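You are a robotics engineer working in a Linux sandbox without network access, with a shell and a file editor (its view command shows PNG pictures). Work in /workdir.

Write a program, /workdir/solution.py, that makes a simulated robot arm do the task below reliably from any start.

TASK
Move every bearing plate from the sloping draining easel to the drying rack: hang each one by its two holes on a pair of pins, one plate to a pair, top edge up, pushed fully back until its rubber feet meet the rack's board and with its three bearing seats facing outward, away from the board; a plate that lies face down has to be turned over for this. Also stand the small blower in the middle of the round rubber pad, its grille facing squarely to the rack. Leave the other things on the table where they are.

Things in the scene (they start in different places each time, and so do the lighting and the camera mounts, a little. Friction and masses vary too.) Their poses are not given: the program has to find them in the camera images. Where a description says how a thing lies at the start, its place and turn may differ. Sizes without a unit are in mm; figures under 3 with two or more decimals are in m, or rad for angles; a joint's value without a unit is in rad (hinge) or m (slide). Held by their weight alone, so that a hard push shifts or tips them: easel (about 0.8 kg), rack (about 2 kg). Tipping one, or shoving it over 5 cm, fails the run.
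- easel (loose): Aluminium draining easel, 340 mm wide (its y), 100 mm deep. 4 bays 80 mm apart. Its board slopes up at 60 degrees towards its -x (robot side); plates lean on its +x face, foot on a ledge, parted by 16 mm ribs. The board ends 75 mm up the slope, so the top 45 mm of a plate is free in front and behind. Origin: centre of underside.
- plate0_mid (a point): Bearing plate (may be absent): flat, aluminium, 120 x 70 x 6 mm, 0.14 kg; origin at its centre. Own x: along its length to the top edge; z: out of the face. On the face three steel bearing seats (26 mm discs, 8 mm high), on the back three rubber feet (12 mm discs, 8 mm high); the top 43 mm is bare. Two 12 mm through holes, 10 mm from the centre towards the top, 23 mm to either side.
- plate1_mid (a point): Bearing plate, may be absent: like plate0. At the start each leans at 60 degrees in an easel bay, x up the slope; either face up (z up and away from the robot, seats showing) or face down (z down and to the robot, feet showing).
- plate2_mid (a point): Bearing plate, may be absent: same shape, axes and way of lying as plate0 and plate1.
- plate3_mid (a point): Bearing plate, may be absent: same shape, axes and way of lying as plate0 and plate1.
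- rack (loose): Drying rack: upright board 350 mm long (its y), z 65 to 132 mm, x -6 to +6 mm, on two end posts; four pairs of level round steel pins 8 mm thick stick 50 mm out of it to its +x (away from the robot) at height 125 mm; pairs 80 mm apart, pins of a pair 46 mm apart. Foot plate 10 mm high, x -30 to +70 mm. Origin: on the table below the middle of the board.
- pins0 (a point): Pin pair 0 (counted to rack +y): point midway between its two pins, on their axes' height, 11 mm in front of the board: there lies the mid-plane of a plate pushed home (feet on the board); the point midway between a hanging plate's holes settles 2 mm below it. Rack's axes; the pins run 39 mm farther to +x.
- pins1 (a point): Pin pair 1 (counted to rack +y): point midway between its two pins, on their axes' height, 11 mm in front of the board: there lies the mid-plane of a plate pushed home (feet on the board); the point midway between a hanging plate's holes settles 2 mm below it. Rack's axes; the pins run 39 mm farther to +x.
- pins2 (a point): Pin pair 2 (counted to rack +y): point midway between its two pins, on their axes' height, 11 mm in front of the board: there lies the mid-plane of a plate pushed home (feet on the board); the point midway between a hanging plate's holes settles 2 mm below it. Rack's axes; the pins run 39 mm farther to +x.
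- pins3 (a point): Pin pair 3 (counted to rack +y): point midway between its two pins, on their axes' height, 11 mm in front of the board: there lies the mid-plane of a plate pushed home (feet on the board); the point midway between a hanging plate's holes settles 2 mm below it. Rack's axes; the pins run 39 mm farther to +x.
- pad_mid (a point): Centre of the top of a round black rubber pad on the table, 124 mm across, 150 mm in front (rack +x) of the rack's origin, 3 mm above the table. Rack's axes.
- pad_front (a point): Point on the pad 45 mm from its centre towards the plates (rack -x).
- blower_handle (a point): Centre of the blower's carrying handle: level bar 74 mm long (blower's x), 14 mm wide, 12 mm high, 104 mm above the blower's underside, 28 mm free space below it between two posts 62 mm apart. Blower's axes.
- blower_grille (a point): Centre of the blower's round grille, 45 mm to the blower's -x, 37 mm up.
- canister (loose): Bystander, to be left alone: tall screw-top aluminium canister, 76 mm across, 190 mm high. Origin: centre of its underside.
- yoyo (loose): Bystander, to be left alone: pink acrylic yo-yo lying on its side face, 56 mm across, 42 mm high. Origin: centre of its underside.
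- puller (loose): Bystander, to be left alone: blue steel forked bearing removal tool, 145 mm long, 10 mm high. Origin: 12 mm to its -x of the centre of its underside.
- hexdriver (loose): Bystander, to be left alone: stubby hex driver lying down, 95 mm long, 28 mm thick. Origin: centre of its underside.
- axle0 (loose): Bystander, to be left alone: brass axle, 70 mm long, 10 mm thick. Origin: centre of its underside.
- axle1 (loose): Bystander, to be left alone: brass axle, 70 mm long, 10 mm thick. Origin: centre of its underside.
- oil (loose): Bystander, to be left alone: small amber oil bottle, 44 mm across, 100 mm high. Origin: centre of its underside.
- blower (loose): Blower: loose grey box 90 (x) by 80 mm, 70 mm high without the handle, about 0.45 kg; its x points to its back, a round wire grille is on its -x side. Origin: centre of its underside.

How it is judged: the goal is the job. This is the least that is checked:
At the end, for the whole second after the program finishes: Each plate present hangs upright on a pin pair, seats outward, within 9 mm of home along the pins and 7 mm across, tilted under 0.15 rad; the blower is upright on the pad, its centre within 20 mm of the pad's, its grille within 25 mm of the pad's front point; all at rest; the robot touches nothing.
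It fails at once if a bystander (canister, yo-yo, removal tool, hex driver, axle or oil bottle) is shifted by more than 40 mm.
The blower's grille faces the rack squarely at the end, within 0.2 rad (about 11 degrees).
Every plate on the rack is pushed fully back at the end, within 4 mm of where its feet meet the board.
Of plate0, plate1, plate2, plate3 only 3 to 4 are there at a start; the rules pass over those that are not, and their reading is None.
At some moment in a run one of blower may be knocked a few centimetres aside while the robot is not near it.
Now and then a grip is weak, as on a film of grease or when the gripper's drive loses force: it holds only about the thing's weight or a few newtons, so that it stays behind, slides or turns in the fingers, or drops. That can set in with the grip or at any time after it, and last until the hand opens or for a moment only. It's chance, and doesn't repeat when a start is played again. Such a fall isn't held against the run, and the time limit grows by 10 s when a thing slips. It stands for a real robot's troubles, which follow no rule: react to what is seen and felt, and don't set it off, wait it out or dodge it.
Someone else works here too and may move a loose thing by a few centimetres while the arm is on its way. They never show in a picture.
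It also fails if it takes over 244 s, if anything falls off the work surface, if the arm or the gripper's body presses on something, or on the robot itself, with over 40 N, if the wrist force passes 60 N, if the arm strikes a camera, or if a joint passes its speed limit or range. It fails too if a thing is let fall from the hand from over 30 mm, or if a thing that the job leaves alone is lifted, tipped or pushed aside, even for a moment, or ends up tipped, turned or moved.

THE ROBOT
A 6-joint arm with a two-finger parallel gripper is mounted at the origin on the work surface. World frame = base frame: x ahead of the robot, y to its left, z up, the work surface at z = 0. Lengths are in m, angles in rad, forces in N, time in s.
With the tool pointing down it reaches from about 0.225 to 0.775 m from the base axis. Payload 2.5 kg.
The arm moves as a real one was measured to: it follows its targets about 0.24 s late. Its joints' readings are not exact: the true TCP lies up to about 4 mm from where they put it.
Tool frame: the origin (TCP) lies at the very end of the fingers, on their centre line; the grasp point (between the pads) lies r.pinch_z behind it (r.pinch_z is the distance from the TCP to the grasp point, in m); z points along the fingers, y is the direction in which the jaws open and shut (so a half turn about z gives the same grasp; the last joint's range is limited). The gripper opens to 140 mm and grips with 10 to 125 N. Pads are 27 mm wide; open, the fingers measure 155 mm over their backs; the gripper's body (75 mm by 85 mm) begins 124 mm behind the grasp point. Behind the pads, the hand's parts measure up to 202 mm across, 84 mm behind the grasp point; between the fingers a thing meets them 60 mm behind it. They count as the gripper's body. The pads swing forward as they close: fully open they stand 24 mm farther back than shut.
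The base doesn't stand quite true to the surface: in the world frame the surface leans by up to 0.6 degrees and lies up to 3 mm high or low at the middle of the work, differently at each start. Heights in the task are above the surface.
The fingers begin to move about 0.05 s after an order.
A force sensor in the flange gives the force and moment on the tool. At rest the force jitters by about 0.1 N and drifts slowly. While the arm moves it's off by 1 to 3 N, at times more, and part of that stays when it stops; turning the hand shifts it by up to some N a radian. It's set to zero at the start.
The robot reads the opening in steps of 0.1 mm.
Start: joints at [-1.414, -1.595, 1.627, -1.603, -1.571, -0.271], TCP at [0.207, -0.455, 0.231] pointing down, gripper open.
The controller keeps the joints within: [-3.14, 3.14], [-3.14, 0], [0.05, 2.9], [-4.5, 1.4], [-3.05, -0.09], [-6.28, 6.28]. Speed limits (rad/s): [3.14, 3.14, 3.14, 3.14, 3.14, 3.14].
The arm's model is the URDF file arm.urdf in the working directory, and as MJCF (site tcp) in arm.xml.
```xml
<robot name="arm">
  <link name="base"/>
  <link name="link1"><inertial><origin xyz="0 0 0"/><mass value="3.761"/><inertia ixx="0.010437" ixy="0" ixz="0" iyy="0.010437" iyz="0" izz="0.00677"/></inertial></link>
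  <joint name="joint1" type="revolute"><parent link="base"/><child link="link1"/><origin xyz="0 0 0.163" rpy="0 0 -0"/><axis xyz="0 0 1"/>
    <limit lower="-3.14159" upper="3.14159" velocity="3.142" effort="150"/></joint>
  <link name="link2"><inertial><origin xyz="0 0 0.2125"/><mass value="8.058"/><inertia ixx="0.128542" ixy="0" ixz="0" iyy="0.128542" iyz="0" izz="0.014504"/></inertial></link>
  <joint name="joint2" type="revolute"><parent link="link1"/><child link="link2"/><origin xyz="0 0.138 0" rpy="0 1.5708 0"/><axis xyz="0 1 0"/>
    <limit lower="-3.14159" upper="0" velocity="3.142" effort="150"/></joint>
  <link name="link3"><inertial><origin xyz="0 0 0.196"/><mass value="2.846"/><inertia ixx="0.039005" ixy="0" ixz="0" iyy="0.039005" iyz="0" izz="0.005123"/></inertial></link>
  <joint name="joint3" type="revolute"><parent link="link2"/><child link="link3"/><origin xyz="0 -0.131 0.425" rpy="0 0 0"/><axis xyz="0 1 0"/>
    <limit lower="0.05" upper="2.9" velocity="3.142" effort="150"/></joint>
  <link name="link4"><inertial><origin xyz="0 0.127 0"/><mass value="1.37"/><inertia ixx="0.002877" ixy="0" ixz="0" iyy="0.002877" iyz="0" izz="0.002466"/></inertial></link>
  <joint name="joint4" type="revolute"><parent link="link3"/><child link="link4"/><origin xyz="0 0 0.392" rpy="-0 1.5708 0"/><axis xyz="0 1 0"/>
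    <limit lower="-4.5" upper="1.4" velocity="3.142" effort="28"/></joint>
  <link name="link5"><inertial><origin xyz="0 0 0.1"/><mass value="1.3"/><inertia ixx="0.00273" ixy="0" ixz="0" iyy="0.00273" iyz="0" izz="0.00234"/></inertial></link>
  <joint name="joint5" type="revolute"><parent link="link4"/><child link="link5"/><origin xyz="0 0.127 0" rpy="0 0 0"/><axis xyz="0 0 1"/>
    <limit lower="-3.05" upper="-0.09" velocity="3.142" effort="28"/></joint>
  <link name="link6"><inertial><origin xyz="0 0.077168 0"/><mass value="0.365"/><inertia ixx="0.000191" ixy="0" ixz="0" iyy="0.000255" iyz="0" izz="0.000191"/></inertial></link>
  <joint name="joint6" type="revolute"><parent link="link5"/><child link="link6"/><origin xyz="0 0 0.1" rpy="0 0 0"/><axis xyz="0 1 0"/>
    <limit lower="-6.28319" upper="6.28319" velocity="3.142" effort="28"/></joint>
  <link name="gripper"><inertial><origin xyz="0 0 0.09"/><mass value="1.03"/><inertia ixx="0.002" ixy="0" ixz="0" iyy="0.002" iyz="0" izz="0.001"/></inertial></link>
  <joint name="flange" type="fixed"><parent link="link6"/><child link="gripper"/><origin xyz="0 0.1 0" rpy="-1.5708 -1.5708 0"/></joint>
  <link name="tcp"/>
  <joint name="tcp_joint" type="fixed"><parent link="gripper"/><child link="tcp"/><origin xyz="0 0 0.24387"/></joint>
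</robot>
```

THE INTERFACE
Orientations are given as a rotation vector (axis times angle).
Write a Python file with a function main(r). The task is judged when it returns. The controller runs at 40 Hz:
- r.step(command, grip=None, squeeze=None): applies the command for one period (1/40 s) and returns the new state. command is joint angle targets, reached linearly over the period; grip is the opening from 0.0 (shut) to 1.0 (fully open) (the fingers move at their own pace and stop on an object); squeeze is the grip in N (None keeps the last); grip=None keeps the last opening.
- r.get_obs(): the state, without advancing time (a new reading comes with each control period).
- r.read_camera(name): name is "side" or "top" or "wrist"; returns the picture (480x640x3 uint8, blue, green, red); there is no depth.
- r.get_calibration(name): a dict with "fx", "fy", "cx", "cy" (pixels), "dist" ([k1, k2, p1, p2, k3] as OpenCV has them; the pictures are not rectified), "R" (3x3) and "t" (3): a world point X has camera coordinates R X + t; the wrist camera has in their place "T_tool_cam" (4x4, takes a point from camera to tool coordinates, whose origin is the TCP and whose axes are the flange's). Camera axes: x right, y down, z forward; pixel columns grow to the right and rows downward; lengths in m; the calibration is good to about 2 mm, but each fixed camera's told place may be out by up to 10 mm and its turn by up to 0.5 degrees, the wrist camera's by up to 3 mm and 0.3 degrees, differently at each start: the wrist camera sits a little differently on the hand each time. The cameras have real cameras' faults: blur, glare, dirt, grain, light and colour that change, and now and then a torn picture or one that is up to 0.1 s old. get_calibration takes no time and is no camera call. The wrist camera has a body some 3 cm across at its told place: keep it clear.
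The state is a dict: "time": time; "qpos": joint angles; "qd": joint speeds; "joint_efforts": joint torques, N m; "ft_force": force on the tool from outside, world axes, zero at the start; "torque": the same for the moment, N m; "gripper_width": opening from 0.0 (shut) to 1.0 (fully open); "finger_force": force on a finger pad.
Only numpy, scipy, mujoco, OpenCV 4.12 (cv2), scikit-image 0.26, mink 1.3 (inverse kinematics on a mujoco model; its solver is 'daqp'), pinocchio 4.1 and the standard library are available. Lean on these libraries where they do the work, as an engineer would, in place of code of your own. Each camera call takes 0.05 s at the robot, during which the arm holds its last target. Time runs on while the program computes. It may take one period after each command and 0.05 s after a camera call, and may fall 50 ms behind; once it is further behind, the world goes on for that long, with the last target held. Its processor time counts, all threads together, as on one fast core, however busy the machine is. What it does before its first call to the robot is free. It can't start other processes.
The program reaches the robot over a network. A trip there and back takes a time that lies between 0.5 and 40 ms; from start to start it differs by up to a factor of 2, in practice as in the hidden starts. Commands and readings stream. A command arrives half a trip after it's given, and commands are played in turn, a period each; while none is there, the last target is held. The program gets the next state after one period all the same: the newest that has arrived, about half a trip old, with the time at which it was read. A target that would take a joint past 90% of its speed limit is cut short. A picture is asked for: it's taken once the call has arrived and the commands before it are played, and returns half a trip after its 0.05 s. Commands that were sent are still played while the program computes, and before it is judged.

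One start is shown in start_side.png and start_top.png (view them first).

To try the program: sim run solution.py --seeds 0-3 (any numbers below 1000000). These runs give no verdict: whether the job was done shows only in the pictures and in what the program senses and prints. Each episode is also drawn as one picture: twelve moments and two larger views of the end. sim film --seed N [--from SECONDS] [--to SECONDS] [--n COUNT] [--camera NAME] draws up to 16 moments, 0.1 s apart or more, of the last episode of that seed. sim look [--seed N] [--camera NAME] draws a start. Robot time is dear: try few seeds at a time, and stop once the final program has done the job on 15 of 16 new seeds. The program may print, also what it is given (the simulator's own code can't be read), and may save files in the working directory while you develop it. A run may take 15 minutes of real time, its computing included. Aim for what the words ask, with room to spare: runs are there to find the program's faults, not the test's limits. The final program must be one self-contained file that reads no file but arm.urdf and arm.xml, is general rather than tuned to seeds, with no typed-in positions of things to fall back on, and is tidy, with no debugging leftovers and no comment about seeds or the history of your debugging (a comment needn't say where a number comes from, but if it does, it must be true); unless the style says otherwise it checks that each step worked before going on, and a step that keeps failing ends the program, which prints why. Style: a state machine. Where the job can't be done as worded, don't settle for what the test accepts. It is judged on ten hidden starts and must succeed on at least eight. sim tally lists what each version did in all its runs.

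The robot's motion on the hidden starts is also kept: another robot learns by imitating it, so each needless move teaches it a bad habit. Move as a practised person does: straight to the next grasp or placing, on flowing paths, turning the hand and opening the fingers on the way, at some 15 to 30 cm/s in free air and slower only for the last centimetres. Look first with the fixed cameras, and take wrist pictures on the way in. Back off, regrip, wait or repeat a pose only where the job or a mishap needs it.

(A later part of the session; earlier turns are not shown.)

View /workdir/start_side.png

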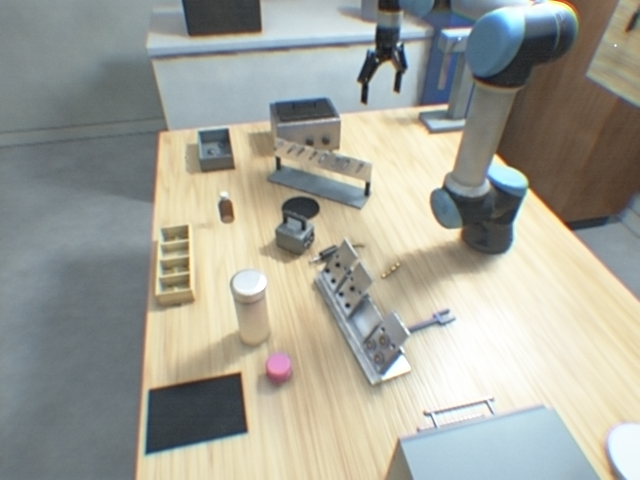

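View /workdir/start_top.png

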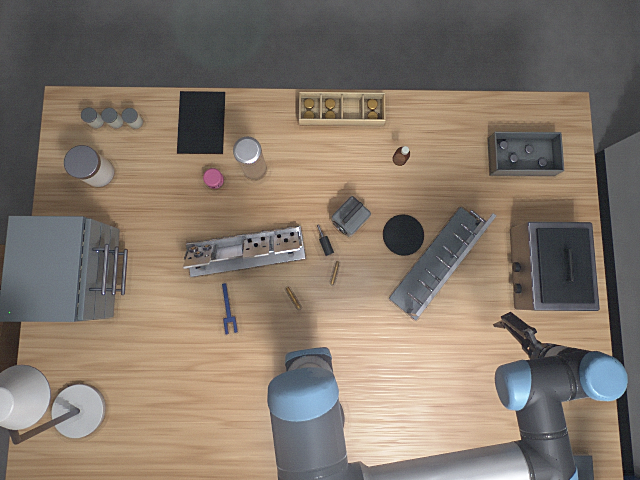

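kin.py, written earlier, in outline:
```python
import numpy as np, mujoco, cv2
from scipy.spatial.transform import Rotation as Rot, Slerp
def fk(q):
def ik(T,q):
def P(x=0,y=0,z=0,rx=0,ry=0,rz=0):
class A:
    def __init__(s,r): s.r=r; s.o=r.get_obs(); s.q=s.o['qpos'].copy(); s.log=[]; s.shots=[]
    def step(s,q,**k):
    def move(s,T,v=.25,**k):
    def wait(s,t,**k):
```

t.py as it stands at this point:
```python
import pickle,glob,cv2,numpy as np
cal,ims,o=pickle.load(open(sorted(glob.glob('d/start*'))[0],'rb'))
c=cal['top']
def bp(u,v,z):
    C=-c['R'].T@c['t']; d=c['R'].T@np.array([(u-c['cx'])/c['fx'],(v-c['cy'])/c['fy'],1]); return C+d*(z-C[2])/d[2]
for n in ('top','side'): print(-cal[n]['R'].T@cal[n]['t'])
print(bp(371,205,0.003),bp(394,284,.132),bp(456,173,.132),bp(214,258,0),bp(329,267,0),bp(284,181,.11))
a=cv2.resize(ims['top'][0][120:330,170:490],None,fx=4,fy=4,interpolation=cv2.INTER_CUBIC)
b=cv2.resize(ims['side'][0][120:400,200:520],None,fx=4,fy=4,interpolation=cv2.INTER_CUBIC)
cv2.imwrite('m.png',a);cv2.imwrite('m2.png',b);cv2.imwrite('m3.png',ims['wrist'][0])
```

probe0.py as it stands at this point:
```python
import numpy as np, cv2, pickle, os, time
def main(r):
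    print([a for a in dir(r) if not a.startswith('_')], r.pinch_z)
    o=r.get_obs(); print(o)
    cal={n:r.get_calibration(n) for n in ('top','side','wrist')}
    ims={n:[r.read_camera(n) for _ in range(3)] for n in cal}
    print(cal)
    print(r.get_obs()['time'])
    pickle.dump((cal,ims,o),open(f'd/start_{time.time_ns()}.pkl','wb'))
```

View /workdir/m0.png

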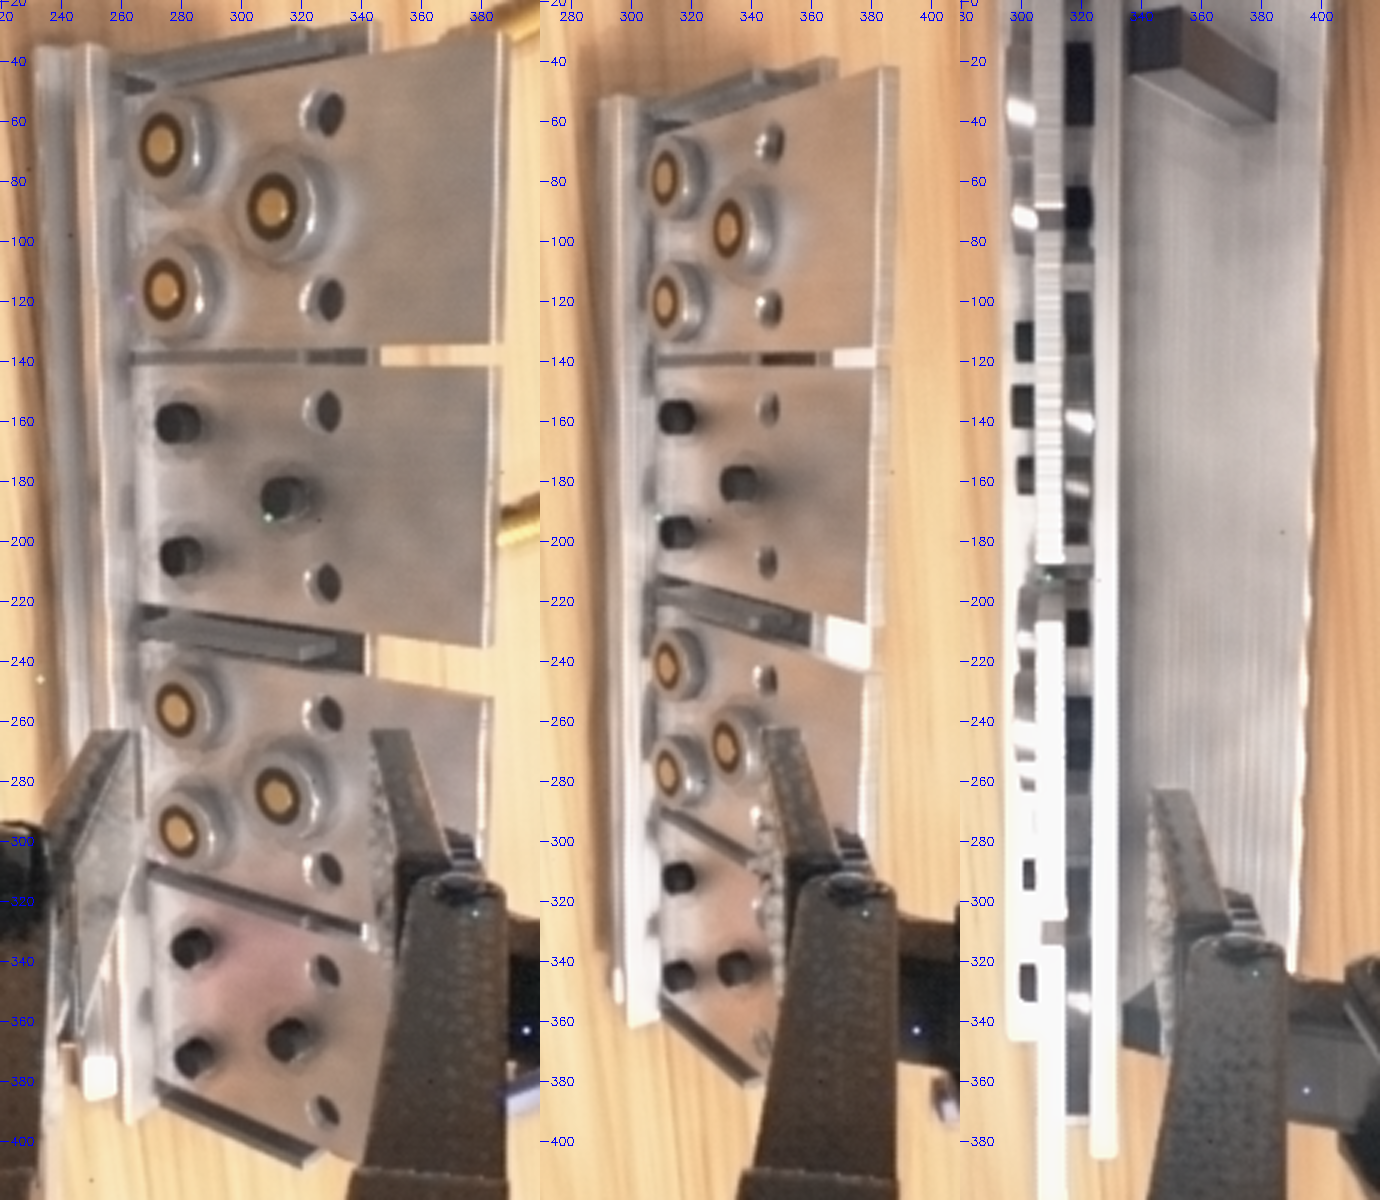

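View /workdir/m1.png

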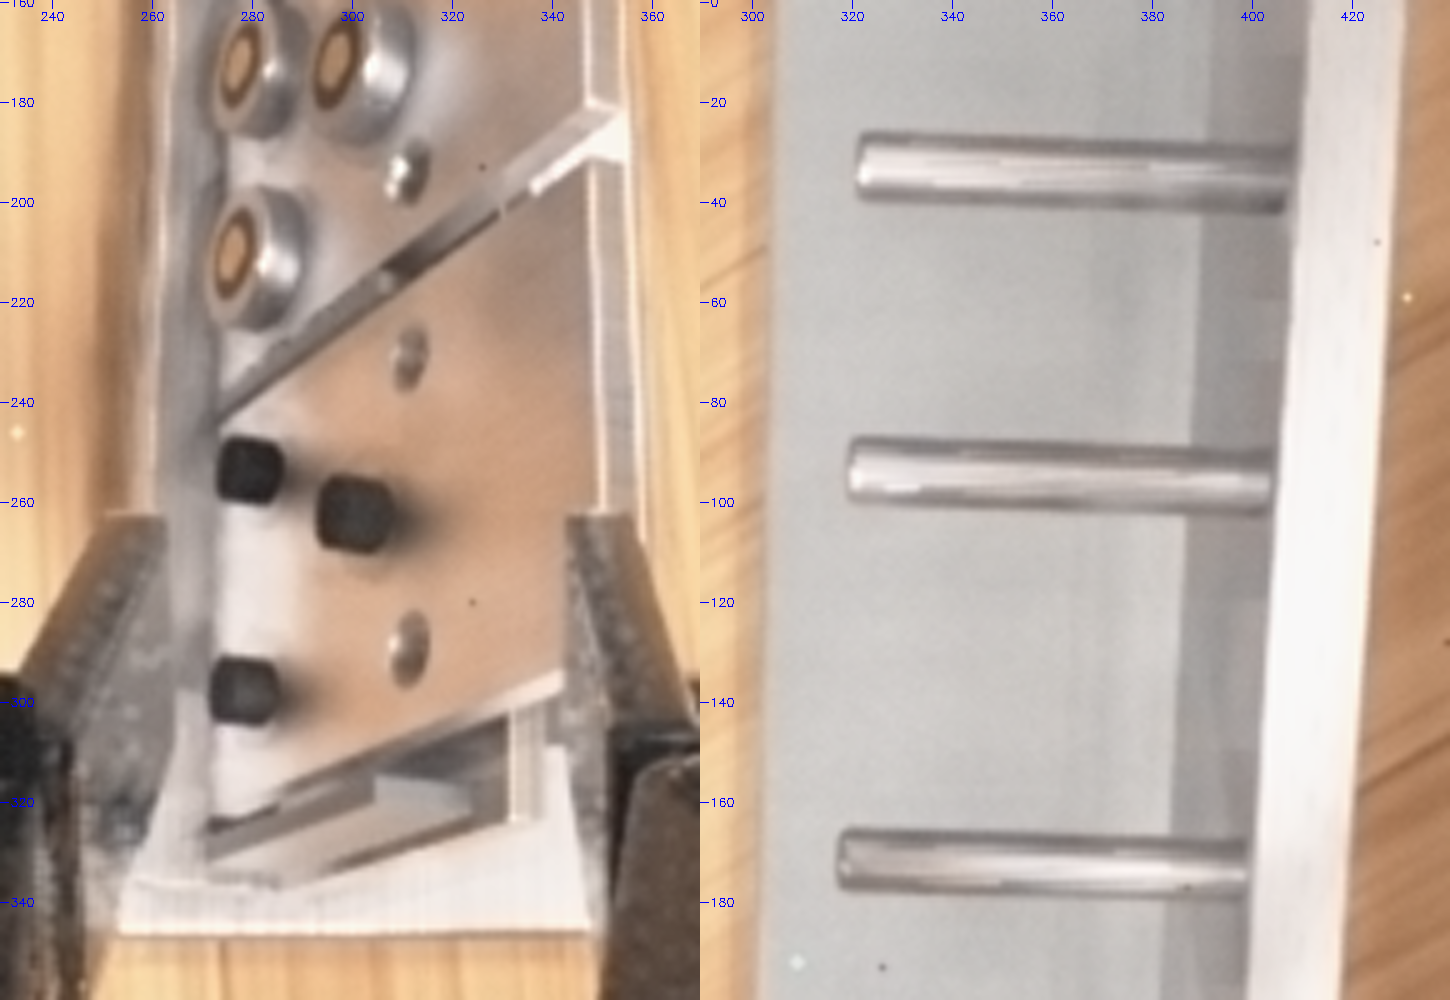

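```bash
cd /workdir; cat > t.py <<'E'
import pickle,cv2,numpy as np
from kin import *
np.set_printoptions(precision=1,suppress=True)
cal,sh,log=pickle.load(open('d/p1.pkl','rb'))
c=cal['wrist'];K=np.array([[c['fx'],0,c['cx']],[0,c['fy'],c['cy']],[0,0,1]])
V={s[0]:fk(s[3]['qpos'])@c['T_tool_cam'] for s in sh}
E=P(.46,.125,0,rz=-.087)
def ray(n,uv):
    x=cv2.undistortPoints(np.array([[uv]],float),K,c['dist'])[0,0]; T=np.linalg.inv(E)@V[n]; d=T[:3,:3]@np.r_[x,1]; return T[:3,3],d/np.linalg.norm(d)
def tri(name,**o):
    A=0;b=0;rs=[ray('easel_'+n,uv) for n,uv in o.items()]
    for C,d in rs: Q=np.eye(3)-np.outer(d,d);A=A+Q;b=b+Q@C
    X=np.linalg.solve(A,b); u=np.array([-.5,0,.866]);n=np.array([.866,0,.5])
    print(name,X*1e3,'slope,normal',(X@u*1e3).round(1),(X@n*1e3).round(1),np.array([np.linalg.norm(np.cross(X-C,d))*1e3 for C,d in rs]))
F=lambda x,y:(220+x/3-.5,20+y/3-.5); Vv=lambda x,y:(270+(x-540)/3-.5,20+y/3-.5); S=lambda x,y:(230+x/5-.5,160+y/5-.5);T=lambda x,y:(280+(x-960)/3-.5,y/3-.5)
tri('seatA',front=F(160,146),v=Vv(665,178)); tri('seatB',front=F(164,291),v=Vv(665,301)); tri('seatC',front=F(272,207),v=Vv(728,230))
tri('2seatA',front=F(175,710),v=Vv(666,665),side=S(238,70)); tri('2seatB',front=F(177,830),v=Vv(667,772),side=S(233,257)); tri('2seatC',front=F(275,795),v=Vv(725,745),side=S(335,62))
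tri('footA',front=F(178,423),v=Vv(676,416));tri('footB',front=F(180,555),v=Vv(676,532));tri('footC',front=F(282,497),v=Vv(738,483))
tri('3footA',front=F(190,946),v=Vv(679,878),side=S(250,470));tri('3footB',front=F(194,1057),v=Vv(679,975),side=S(244,690));tri('3footC',front=F(287,1040),v=Vv(733,967),side=S(354,514))
tri('top0',front=F(499,35),v=Vv(880,66));tri('top0b',front=F(490,344),v=Vv(874,348));tri('top1',front=F(490,367),v=Vv(874,367));tri('top1b',front=F(482,647),v=Vv(867,623))
tri('hole',front=F(321,112),v=Vv(766,143));tri('hole',front=F(322,299),v=Vv(766,306))
tri('boardtop',front=F(368,24),v=Vv(820,58)); tri('lip',front=F(90,45),v=Vv(618,97));tri('lip2',front=F(128,1122),v=Vv(640,1024))
tri('rib',front=F(300,28),v=Vv(755,70)); 
def plane(n,uv,z):
    C,d=ray('easel_'+n,uv); print(n,(C+d*(z-C[2])/d[2])*1e3)
for z in (0,.008):
  plane('side',S(118,932),z);plane('side',S(590,932),z);plane('front',F(38,45),z);plane('30',T(1290,970),z);plane('30',T(1325,10),z)
E
python t.py
```

```text
seatA [  28.2 -132.9   52.9] slope,normal 31.7 50.8 [0.1 0.1]
seatB [ 28.2 -94.7  54.2] slope,normal 32.8 51.5 [0.1 0.1]
seatC [   9.1 -113.9   87.3] slope,normal 71.1 51.5 [0.3 0.3]
2seatA [28.1 25.2 54.5] slope,normal 33.2 51.6 [0.5 0.2 0.5]
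2seatB [27.9 62.9 54.5] slope,normal 33.3 51.4 [0.2 0.1 0.1]
2seatC [ 8.9 43.5 87.9] slope,normal 71.6 51.7 [0.2 0.1 0.1]
footA [ 24.7 -58.4  53.8] slope,normal 34.2 48.3 [0. 0.]
footB [ 24.7 -20.5  53.4] slope,normal 33.9 48.1 [0.2 0.2]
footC [  5.4 -39.4  84.5] slope,normal 70.5 46.9 [0.1 0.1]
3footA [ 23.8 102.3  53.5] slope,normal 34.4 47.4 [0.4 0.4 0.2]
3footB [ 23.6 140.2  53.8] slope,normal 34.8 47.4 [0.1 0.2 0.2]
3footC [  5.  121.1  86.7] slope,normal 72.5 47.7 [0.3 0.5 0.5]
top0 [ -27.6 -148.6  135.8] slope,normal 131.4 44.0 [0.1 0.1]
top0b [-28.2 -79.3 134.6] slope,normal 130.7 42.9 [0.1 0.1]
top1 [-28.4 -74.2 134.7] slope,normal 130.8 42.8 [0.1 0.1]
top1b [-28.6  -5.3 134.7] slope,normal 130.9 42.6 [0.2 0.2]
hole [  -1.4 -136.8   94.5] slope,normal 82.5 46.0 [0. 0.]
hole [ -2.  -91.4  94.2] slope,normal 82.6 45.4 [0.2 0.2]
boardtop [ -16.9 -160.5   89. ] slope,normal 85.5 29.9 [0.3 0.3]
lip [  43.5 -159.9   39.9] slope,normal 12.8 57.7 [0.3 0.3]
lip2 [ 39.3 174.4  28.1] slope,normal 4.7 48.1 [0.6 0.6]
rib [   1.7 -157.7   88.1] slope,normal 75.4 45.5 [0. 0.]
side [ 49.9 171.8   0. ]
side [-35.5 171.6   0. ]
front [  49.3 -168.1    0. ]
30 [-42.9 140.6   0. ]
30 [ -42.6 -150.2    0. ]
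side [ 48.7 172.8   8. ]
side [-35.  172.7   8. ]
front [  51.  -166.3    8. ]
30 [-45.7 136.9   8. ]
30 [ -45.4 -147.7    8. ]
```

```bash
cd /workdir; rm d/start*; cat > probe0.py <<'E'
import pickle, time
def main(r):
    o=r.get_obs()
    cal={n:r.get_calibration(n) for n in ('top','side','wrist')}
    ims={n:[r.read_camera(n) for _ in range(2)] for n in cal}
    pickle.dump((cal,ims,o),open(f'd/start_{time.time_ns()}.pkl','wb'))
E
sim run probe0.py --seeds 0-23 | grep -c ran; python -c "
import pickle,glob,cv2,numpy as np
S=[pickle.load(open(f,'rb')) for f in sorted(glob.glob('d/start*'))]
g=lambda I,n:np.vstack([np.hstack(I[i:i+n]) for i in range(0,len(I),n)])
cv2.imwrite('m0.png',g([s[1]['top'][0][90:350,120:520] for s in S],4))
cv2.imwrite('m1.png',g([cv2.resize(s[1]['wrist'][0],(400,300)) for s in S],4))
"
```

View /workdir/m0.png

View /workdir/m1.png

```text
24
```

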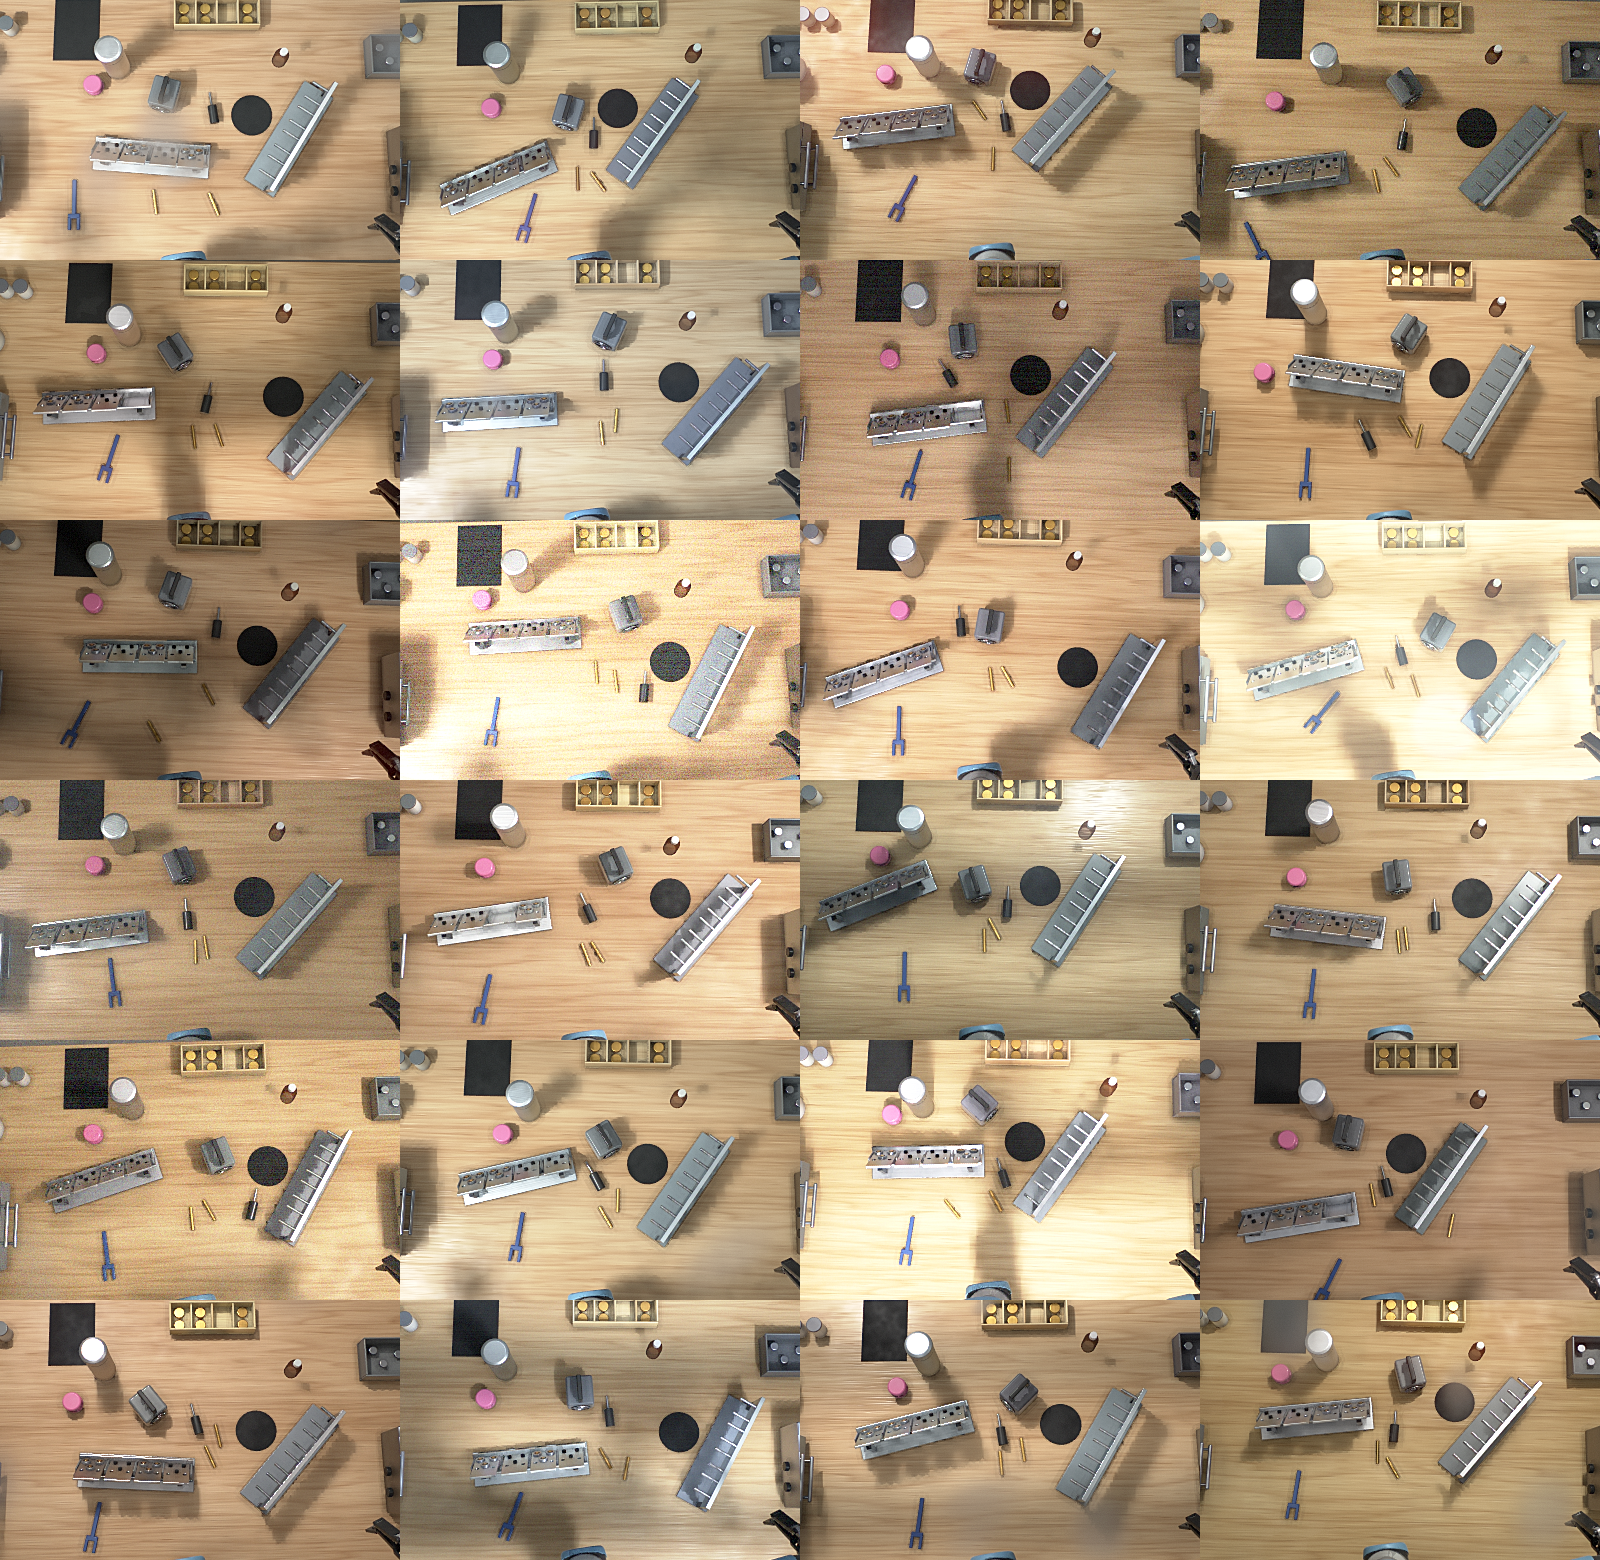

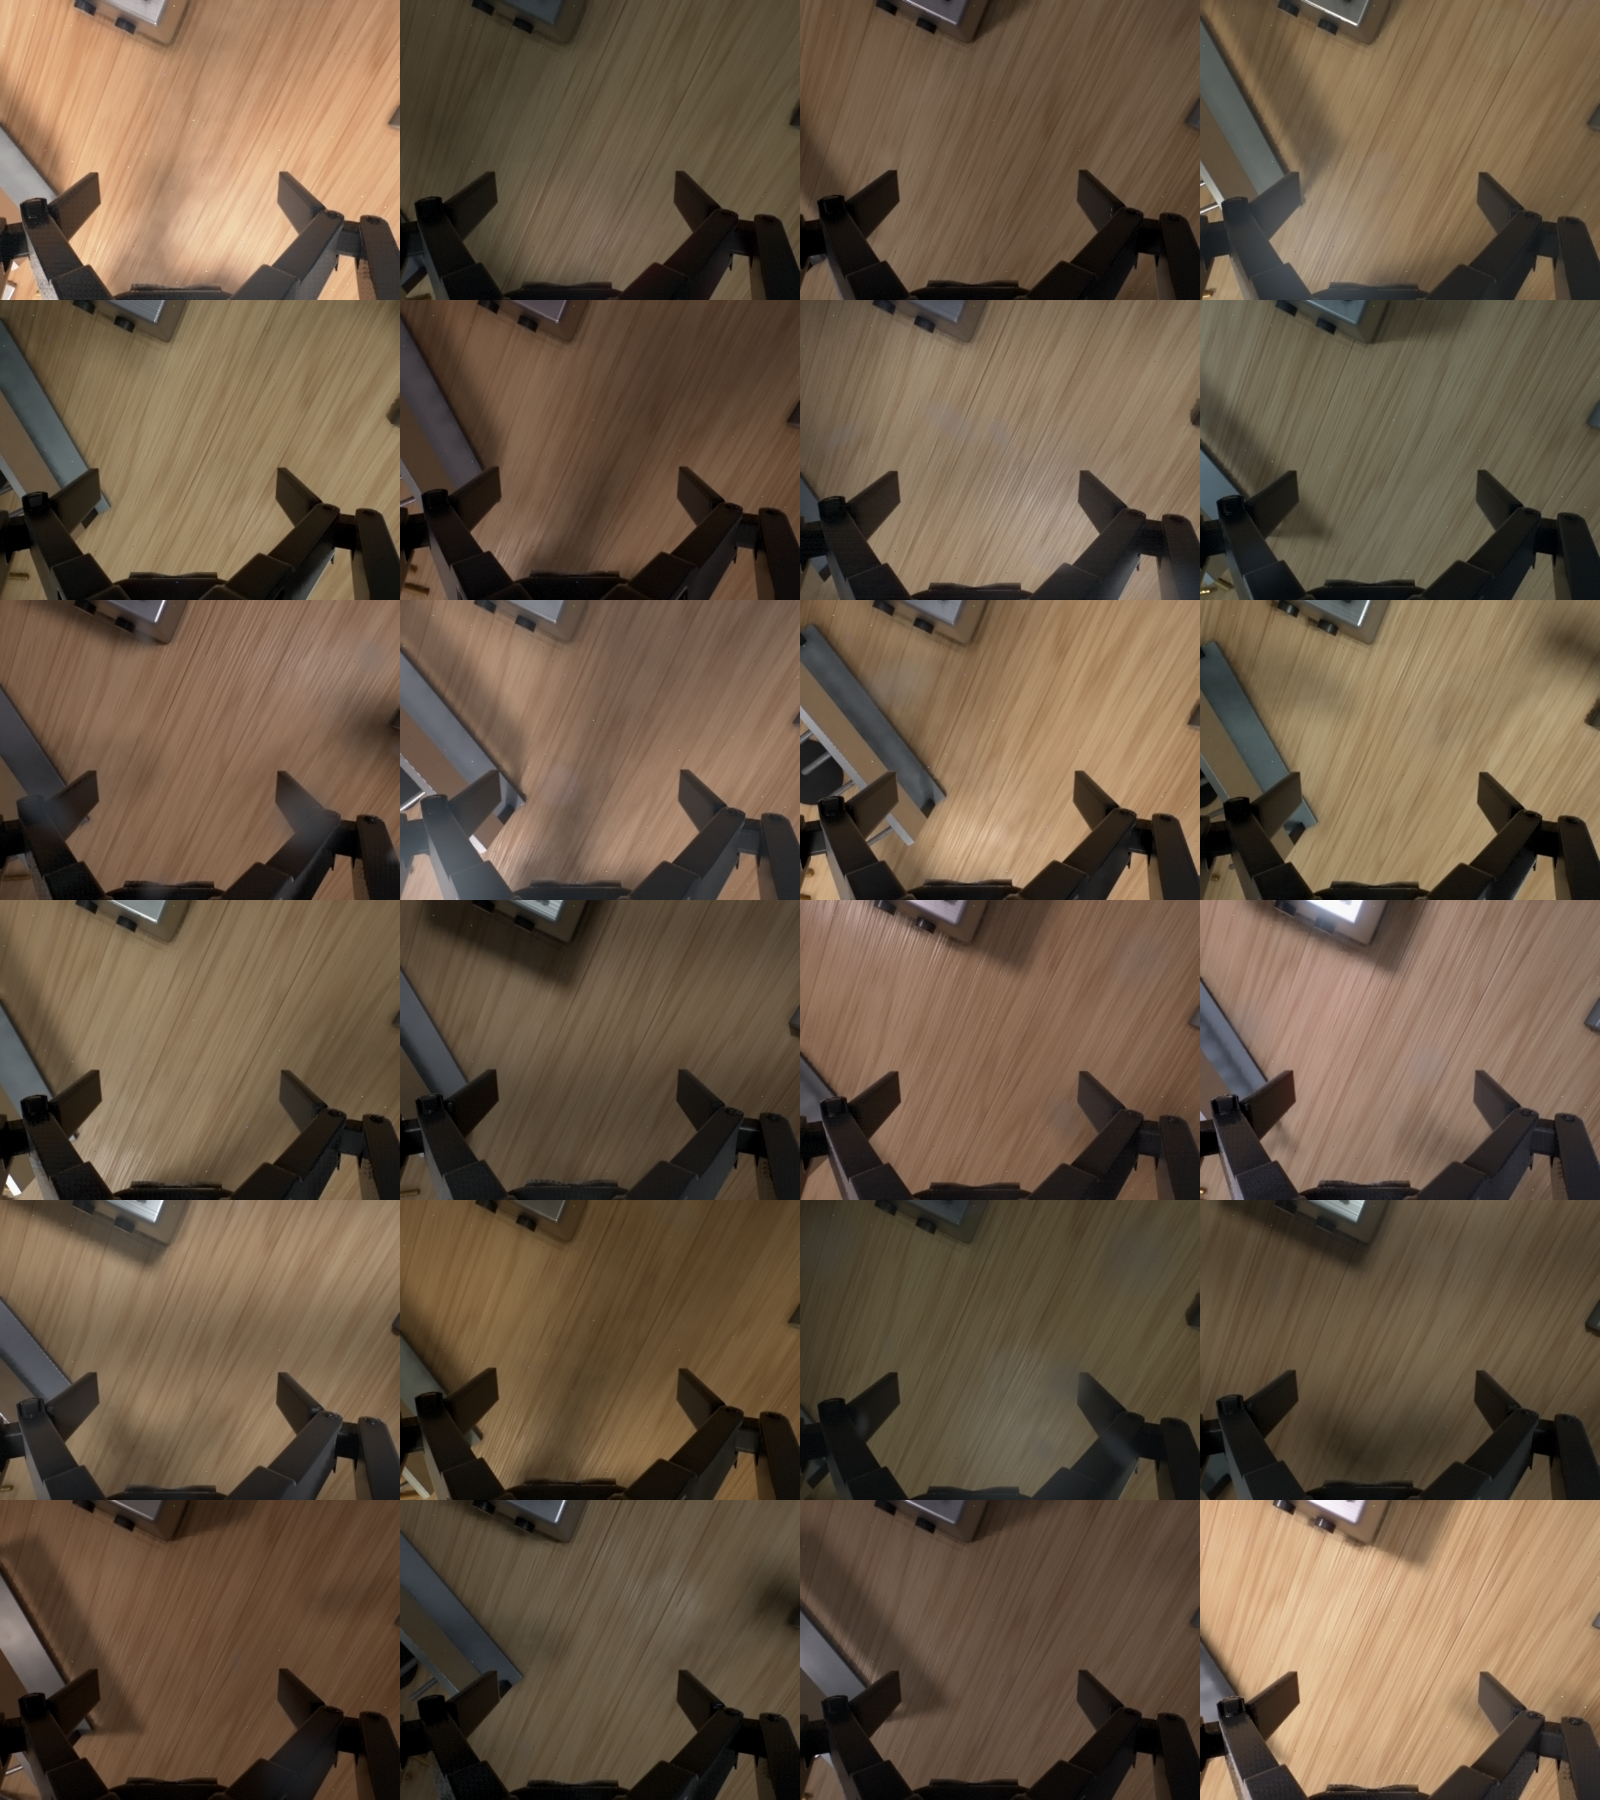

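```bash
cd /workdir; cat > t.py <<'E'
import pickle,cv2,numpy as np
from kin import *
from scipy.optimize import least_squares
np.set_printoptions(precision=4,suppress=True)
cal,sh,log=pickle.load(open('d/p1.pkl','rb'))
c=cal['wrist'];K=np.array([[c['fx'],0,c['cx']],[0,c['fy'],c['cy']],[0,0,1]])
V={s[0]:fk(s[3]['qpos'])@c['T_tool_cam'] for s in sh}
def pr(n,X):
    T=np.linalg.inv(V[n]); return cv2.projectPoints(X@T[:3,:3].T+T[:3,3],np.zeros(3),np.zeros(3),K,c['dist'])[0][:,0]
Z=lambda x,y:(290+(x-700)/5-.5,y/5-.5)
uv=np.array([Z(858,165),Z(1290,180),Z(849,470),Z(1274,482),Z(838,859),Z(1247,870),(315,295),(313,342.5),(312,403)])
X=np.array([[.056,-.097,.125],[.006,-.097,.125],[.056,-.063,.125],[.006,-.063,.125],[.056,-.017,.125],[.006,-.017,.125],[.056,.063,.125],[.056,.097,.125],[.056,.143,.125]])
for sh_ in (0,):
  X[:6,1]=[-.063,-.063,-.017,-.017,.017,.017]
  for ys in ([-.097,-.063,-.017],[-.143,-.097,-.063],[-.063,-.017,.017]):
    X[:6,1]=np.repeat(ys,2)
    def f(p):
        T=P(*p[:3],rz=p[3]); return (pr('rack_lo',X@T[:3,:3].T+T[:3,3])-uv).ravel()
    r=least_squares(f,[.505,-.303,0,1.03]); print(r.x,r.fun.round(1))
q=np.array([l[0] for l in log]);o=np.array([l[1]['qpos'] for l in log]);t=np.array([l[1]['time'] for l in log]);F=np.array([l[1]['ft_force'] for l in log])
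for i in range(100,180,2): print(i,t[i],q[i,[0,1,5]],(o-q)[i,[0,1,5]],F[i].round(2),log[i][1]['gripper_width'])
E
python t.py
```

```text
[ 0.5064 -0.2971  0.002   1.0045] [ 0.1 -0.2 -0.1 -0.4  0.4 -0.  -0.6  0.1  0.6  0.2 -0.1  0.3 -0.4  0.
  0.4  0.2 -0.1 -0.2]
[ 0.4753 -0.2803 -0.0535  0.9794] [  8.8   1.3  -6.4   2.5   7.1   8.5  -8.7  10.    6.7 -21.3  -7.3 -19.8
   0.4  16.1   0.3   7.4  -1.3  -3.4]
[ 0.5348 -0.3115  0.0445  1.0375] [-10.5 -13.1   6.4 -16.5  -7.7  23.9   6.3  21.1  -4.8  13.7   9.4  11.
  -1.8 -25.    0.8 -14.4   2.6  -2.5]
100 2.6667 [-0.65   -1.3657 -0.1092] [-0.0108 -0.0074 -0.0113] [-4.06 -0.14 -0.37] 0.30017142857142853
102 2.7167 [-0.65   -1.3657 -0.1092] [-0.0072 -0.0049 -0.0076] [-4.09  0.38 -0.75] 0.30017142857142853
104 2.7667 [-0.65   -1.3657 -0.1092] [-0.0047 -0.0032 -0.005 ] [-3.93  0.18 -0.57] 0.30017142857142853
106 2.8167 [-0.65   -1.3657 -0.1092] [-0.0031 -0.0021 -0.0033] [-4.21 -0.49 -0.23] 0.30017142857142853
108 2.8667 [-0.65   -1.3657 -0.1092] [-0.002  -0.0014 -0.0022] [-4.61 -0.7   0.01] 0.30017142857142853
110 2.9167 [-0.65   -1.3657 -0.1092] [-0.0013 -0.0009 -0.0014] [-4.22 -0.43 -0.19] 0.30017142857142853
112 2.9667 [-0.65   -1.3657 -0.1092] [-0.0009 -0.0006 -0.001 ] [-4.39 -0.39  0.23] 0.30017142857142853
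114 3.0917 [-0.6501 -1.3675 -0.1093] [-0.0002  0.0016 -0.0002] [-4.26 -0.21 -0.07] 0.30017142857142853
116 3.1417 [-0.6508 -1.3771 -0.11  ] [0.0006 0.0112 0.0006] [-4.19 -0.52 -0.09] 0.30017142857142853
118 3.1917 [-0.6521 -1.3945 -0.1113] [0.002  0.0284 0.002 ] [-4.05 -0.88  0.36] 0.30017142857142853
120 3.2417 [-0.6539 -1.4146 -0.1131] [0.0036 0.0468 0.0036] [-3.67 -0.98  1.59] 0.30017142857142853
122 3.2917 [-0.6558 -1.432  -0.115 ] [0.0051 0.0594 0.0052] [-3.47 -0.92  1.97] 0.30017142857142853
124 3.3417 [-0.6572 -1.4434 -0.1164] [0.0059 0.0624 0.006 ] [-3.41 -1.69  1.75] 0.30017142857142853
126 3.3917 [-0.658  -1.4486 -0.1172] [0.0058 0.0565 0.0058] [-4.49 -1.13  1.93] 0.30017142857142853
128 3.4417 [-0.6581 -1.4495 -0.1173] [0.0048 0.0452 0.0048] [-4.31 -0.61  1.2 ] 0.30017142857142853
130 3.4917 [-0.6581 -1.4495 -0.1173] [0.0037 0.0337 0.0036] [-4.31  0.52 -1.61] 0.30017142857142853
132 3.5417 [-0.6581 -1.4495 -0.1173] [0.0027 0.0242 0.0026] [-4.18 -0.46 -2.91] 0.30017142857142853
134 3.5917 [-0.6581 -1.4495 -0.1173] [0.0019 0.0169 0.0019] [-5.03  0.31 -1.33] 0.30017142857142853
136 3.6417 [-0.6581 -1.4495 -0.1173] [0.0013 0.0116 0.0013] [-5.18 -0.43 -2.01] 0.30017142857142853
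138 3.6917 [-0.6581 -1.4495 -0.1173] [0.0009 0.0078 0.0009] [-4.65 -0.58 -0.59] 0.30017142857142853
140 3.7417 [-0.6581 -1.4495 -0.1173] [0.0006 0.0052 0.0006] [-4.67 -0.55 -0.59] 0.30017142857142853
142 3.7917 [-0.6581 -1.4495 -0.1173] [0.0004 0.0035 0.0004] [-4.33 -0.67 -0.13] 0.30017142857142853
144 3.8417 [-0.6581 -1.4495 -0.1173] [0.0003 0.0023 0.0003] [-4.2  -0.46 -0.04] 0.30017142857142853
146 3.8917 [-0.6581 -1.4495 -0.1173] [0.0002 0.0015 0.0002] [-4.19 -0.44 -0.24] 0.30017142857142853
148 3.9417 [-0.6581 -1.4495 -0.1173] [0.0001 0.001  0.0001] [-4.53 -0.17 -0.38] 0.30017142857142853
150 4.0667 [-0.6558 -1.4485 -0.115 ] [-0.0023 -0.0007 -0.0023] [-4.37 -0.22  0.5 ] 0.30017142857142853
152 4.1167 [-0.6419 -1.4424 -0.1011] [-0.0162 -0.0069 -0.0162] [-4.27 -0.52  0.11] 0.30017142857142853
154 4.1667 [-0.6118 -1.4281 -0.0711] [-0.0459 -0.0211 -0.0457] [-4.74 -0.68  0.12] 0.30017142857142853
156 4.2167 [-0.567  -1.4043 -0.0264] [-0.0883 -0.0439 -0.0879] [-4.72 -1.05  0.45] 0.30017142857142853
158 4.2667 [-0.5136 -1.3715  0.0278] [-0.1344 -0.0733 -0.1345] [-5.2  -1.79  0.27] 0.30017142857142853
160 4.3167 [-0.4596 -1.3327  0.0848] [-0.1735 -0.1047 -0.1762] [-5.82 -1.4   0.02] 0.30017142857142853
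162 4.3667 [-0.4122 -1.2933  0.1379] [-0.197  -0.1314 -0.205 ] [-6.74 -1.3  -0.46] 0.30017142857142853
164 4.4167 [-0.3763 -1.2595  0.1811] [-0.2006 -0.1462 -0.2153] [-6.62 -0.89  0.15] 0.30017142857142853
166 4.4667 [-0.354  -1.2365  0.2097] [-0.1851 -0.1448 -0.2047] [-5.22 -0.04 -1.08] 0.30017142857142853
168 4.5167 [-0.3441 -1.2257  0.2229] [-0.1553 -0.1273 -0.1757] [-4.42 -0.52 -1.28] 0.30017142857142853
170 4.5667 [-0.3424 -1.2238  0.2252] [-0.1191 -0.1001 -0.1368] [-3.34  0.04 -1.82] 0.30017142857142853
172 4.6167 [-0.3424 -1.2238  0.2252] [-0.0863 -0.0736 -0.1005] [-3.72 -0.4  -1.76] 0.30017142857142853
174 4.6667 [-0.3424 -1.2238  0.2252] [-0.0604 -0.052  -0.0713] [-3.58 -0.86 -2.57] 0.30017142857142853
176 4.7167 [-0.3424 -1.2238  0.2252] [-0.0413 -0.0357 -0.0494] [-4.08 -0.47 -1.86] 0.30017142857142853
178 4.7667 [-0.3424 -1.2238  0.2252] [-0.0279 -0.0242 -0.0338] [-4.8  -1.23 -2.05] 0.30017142857142853
```

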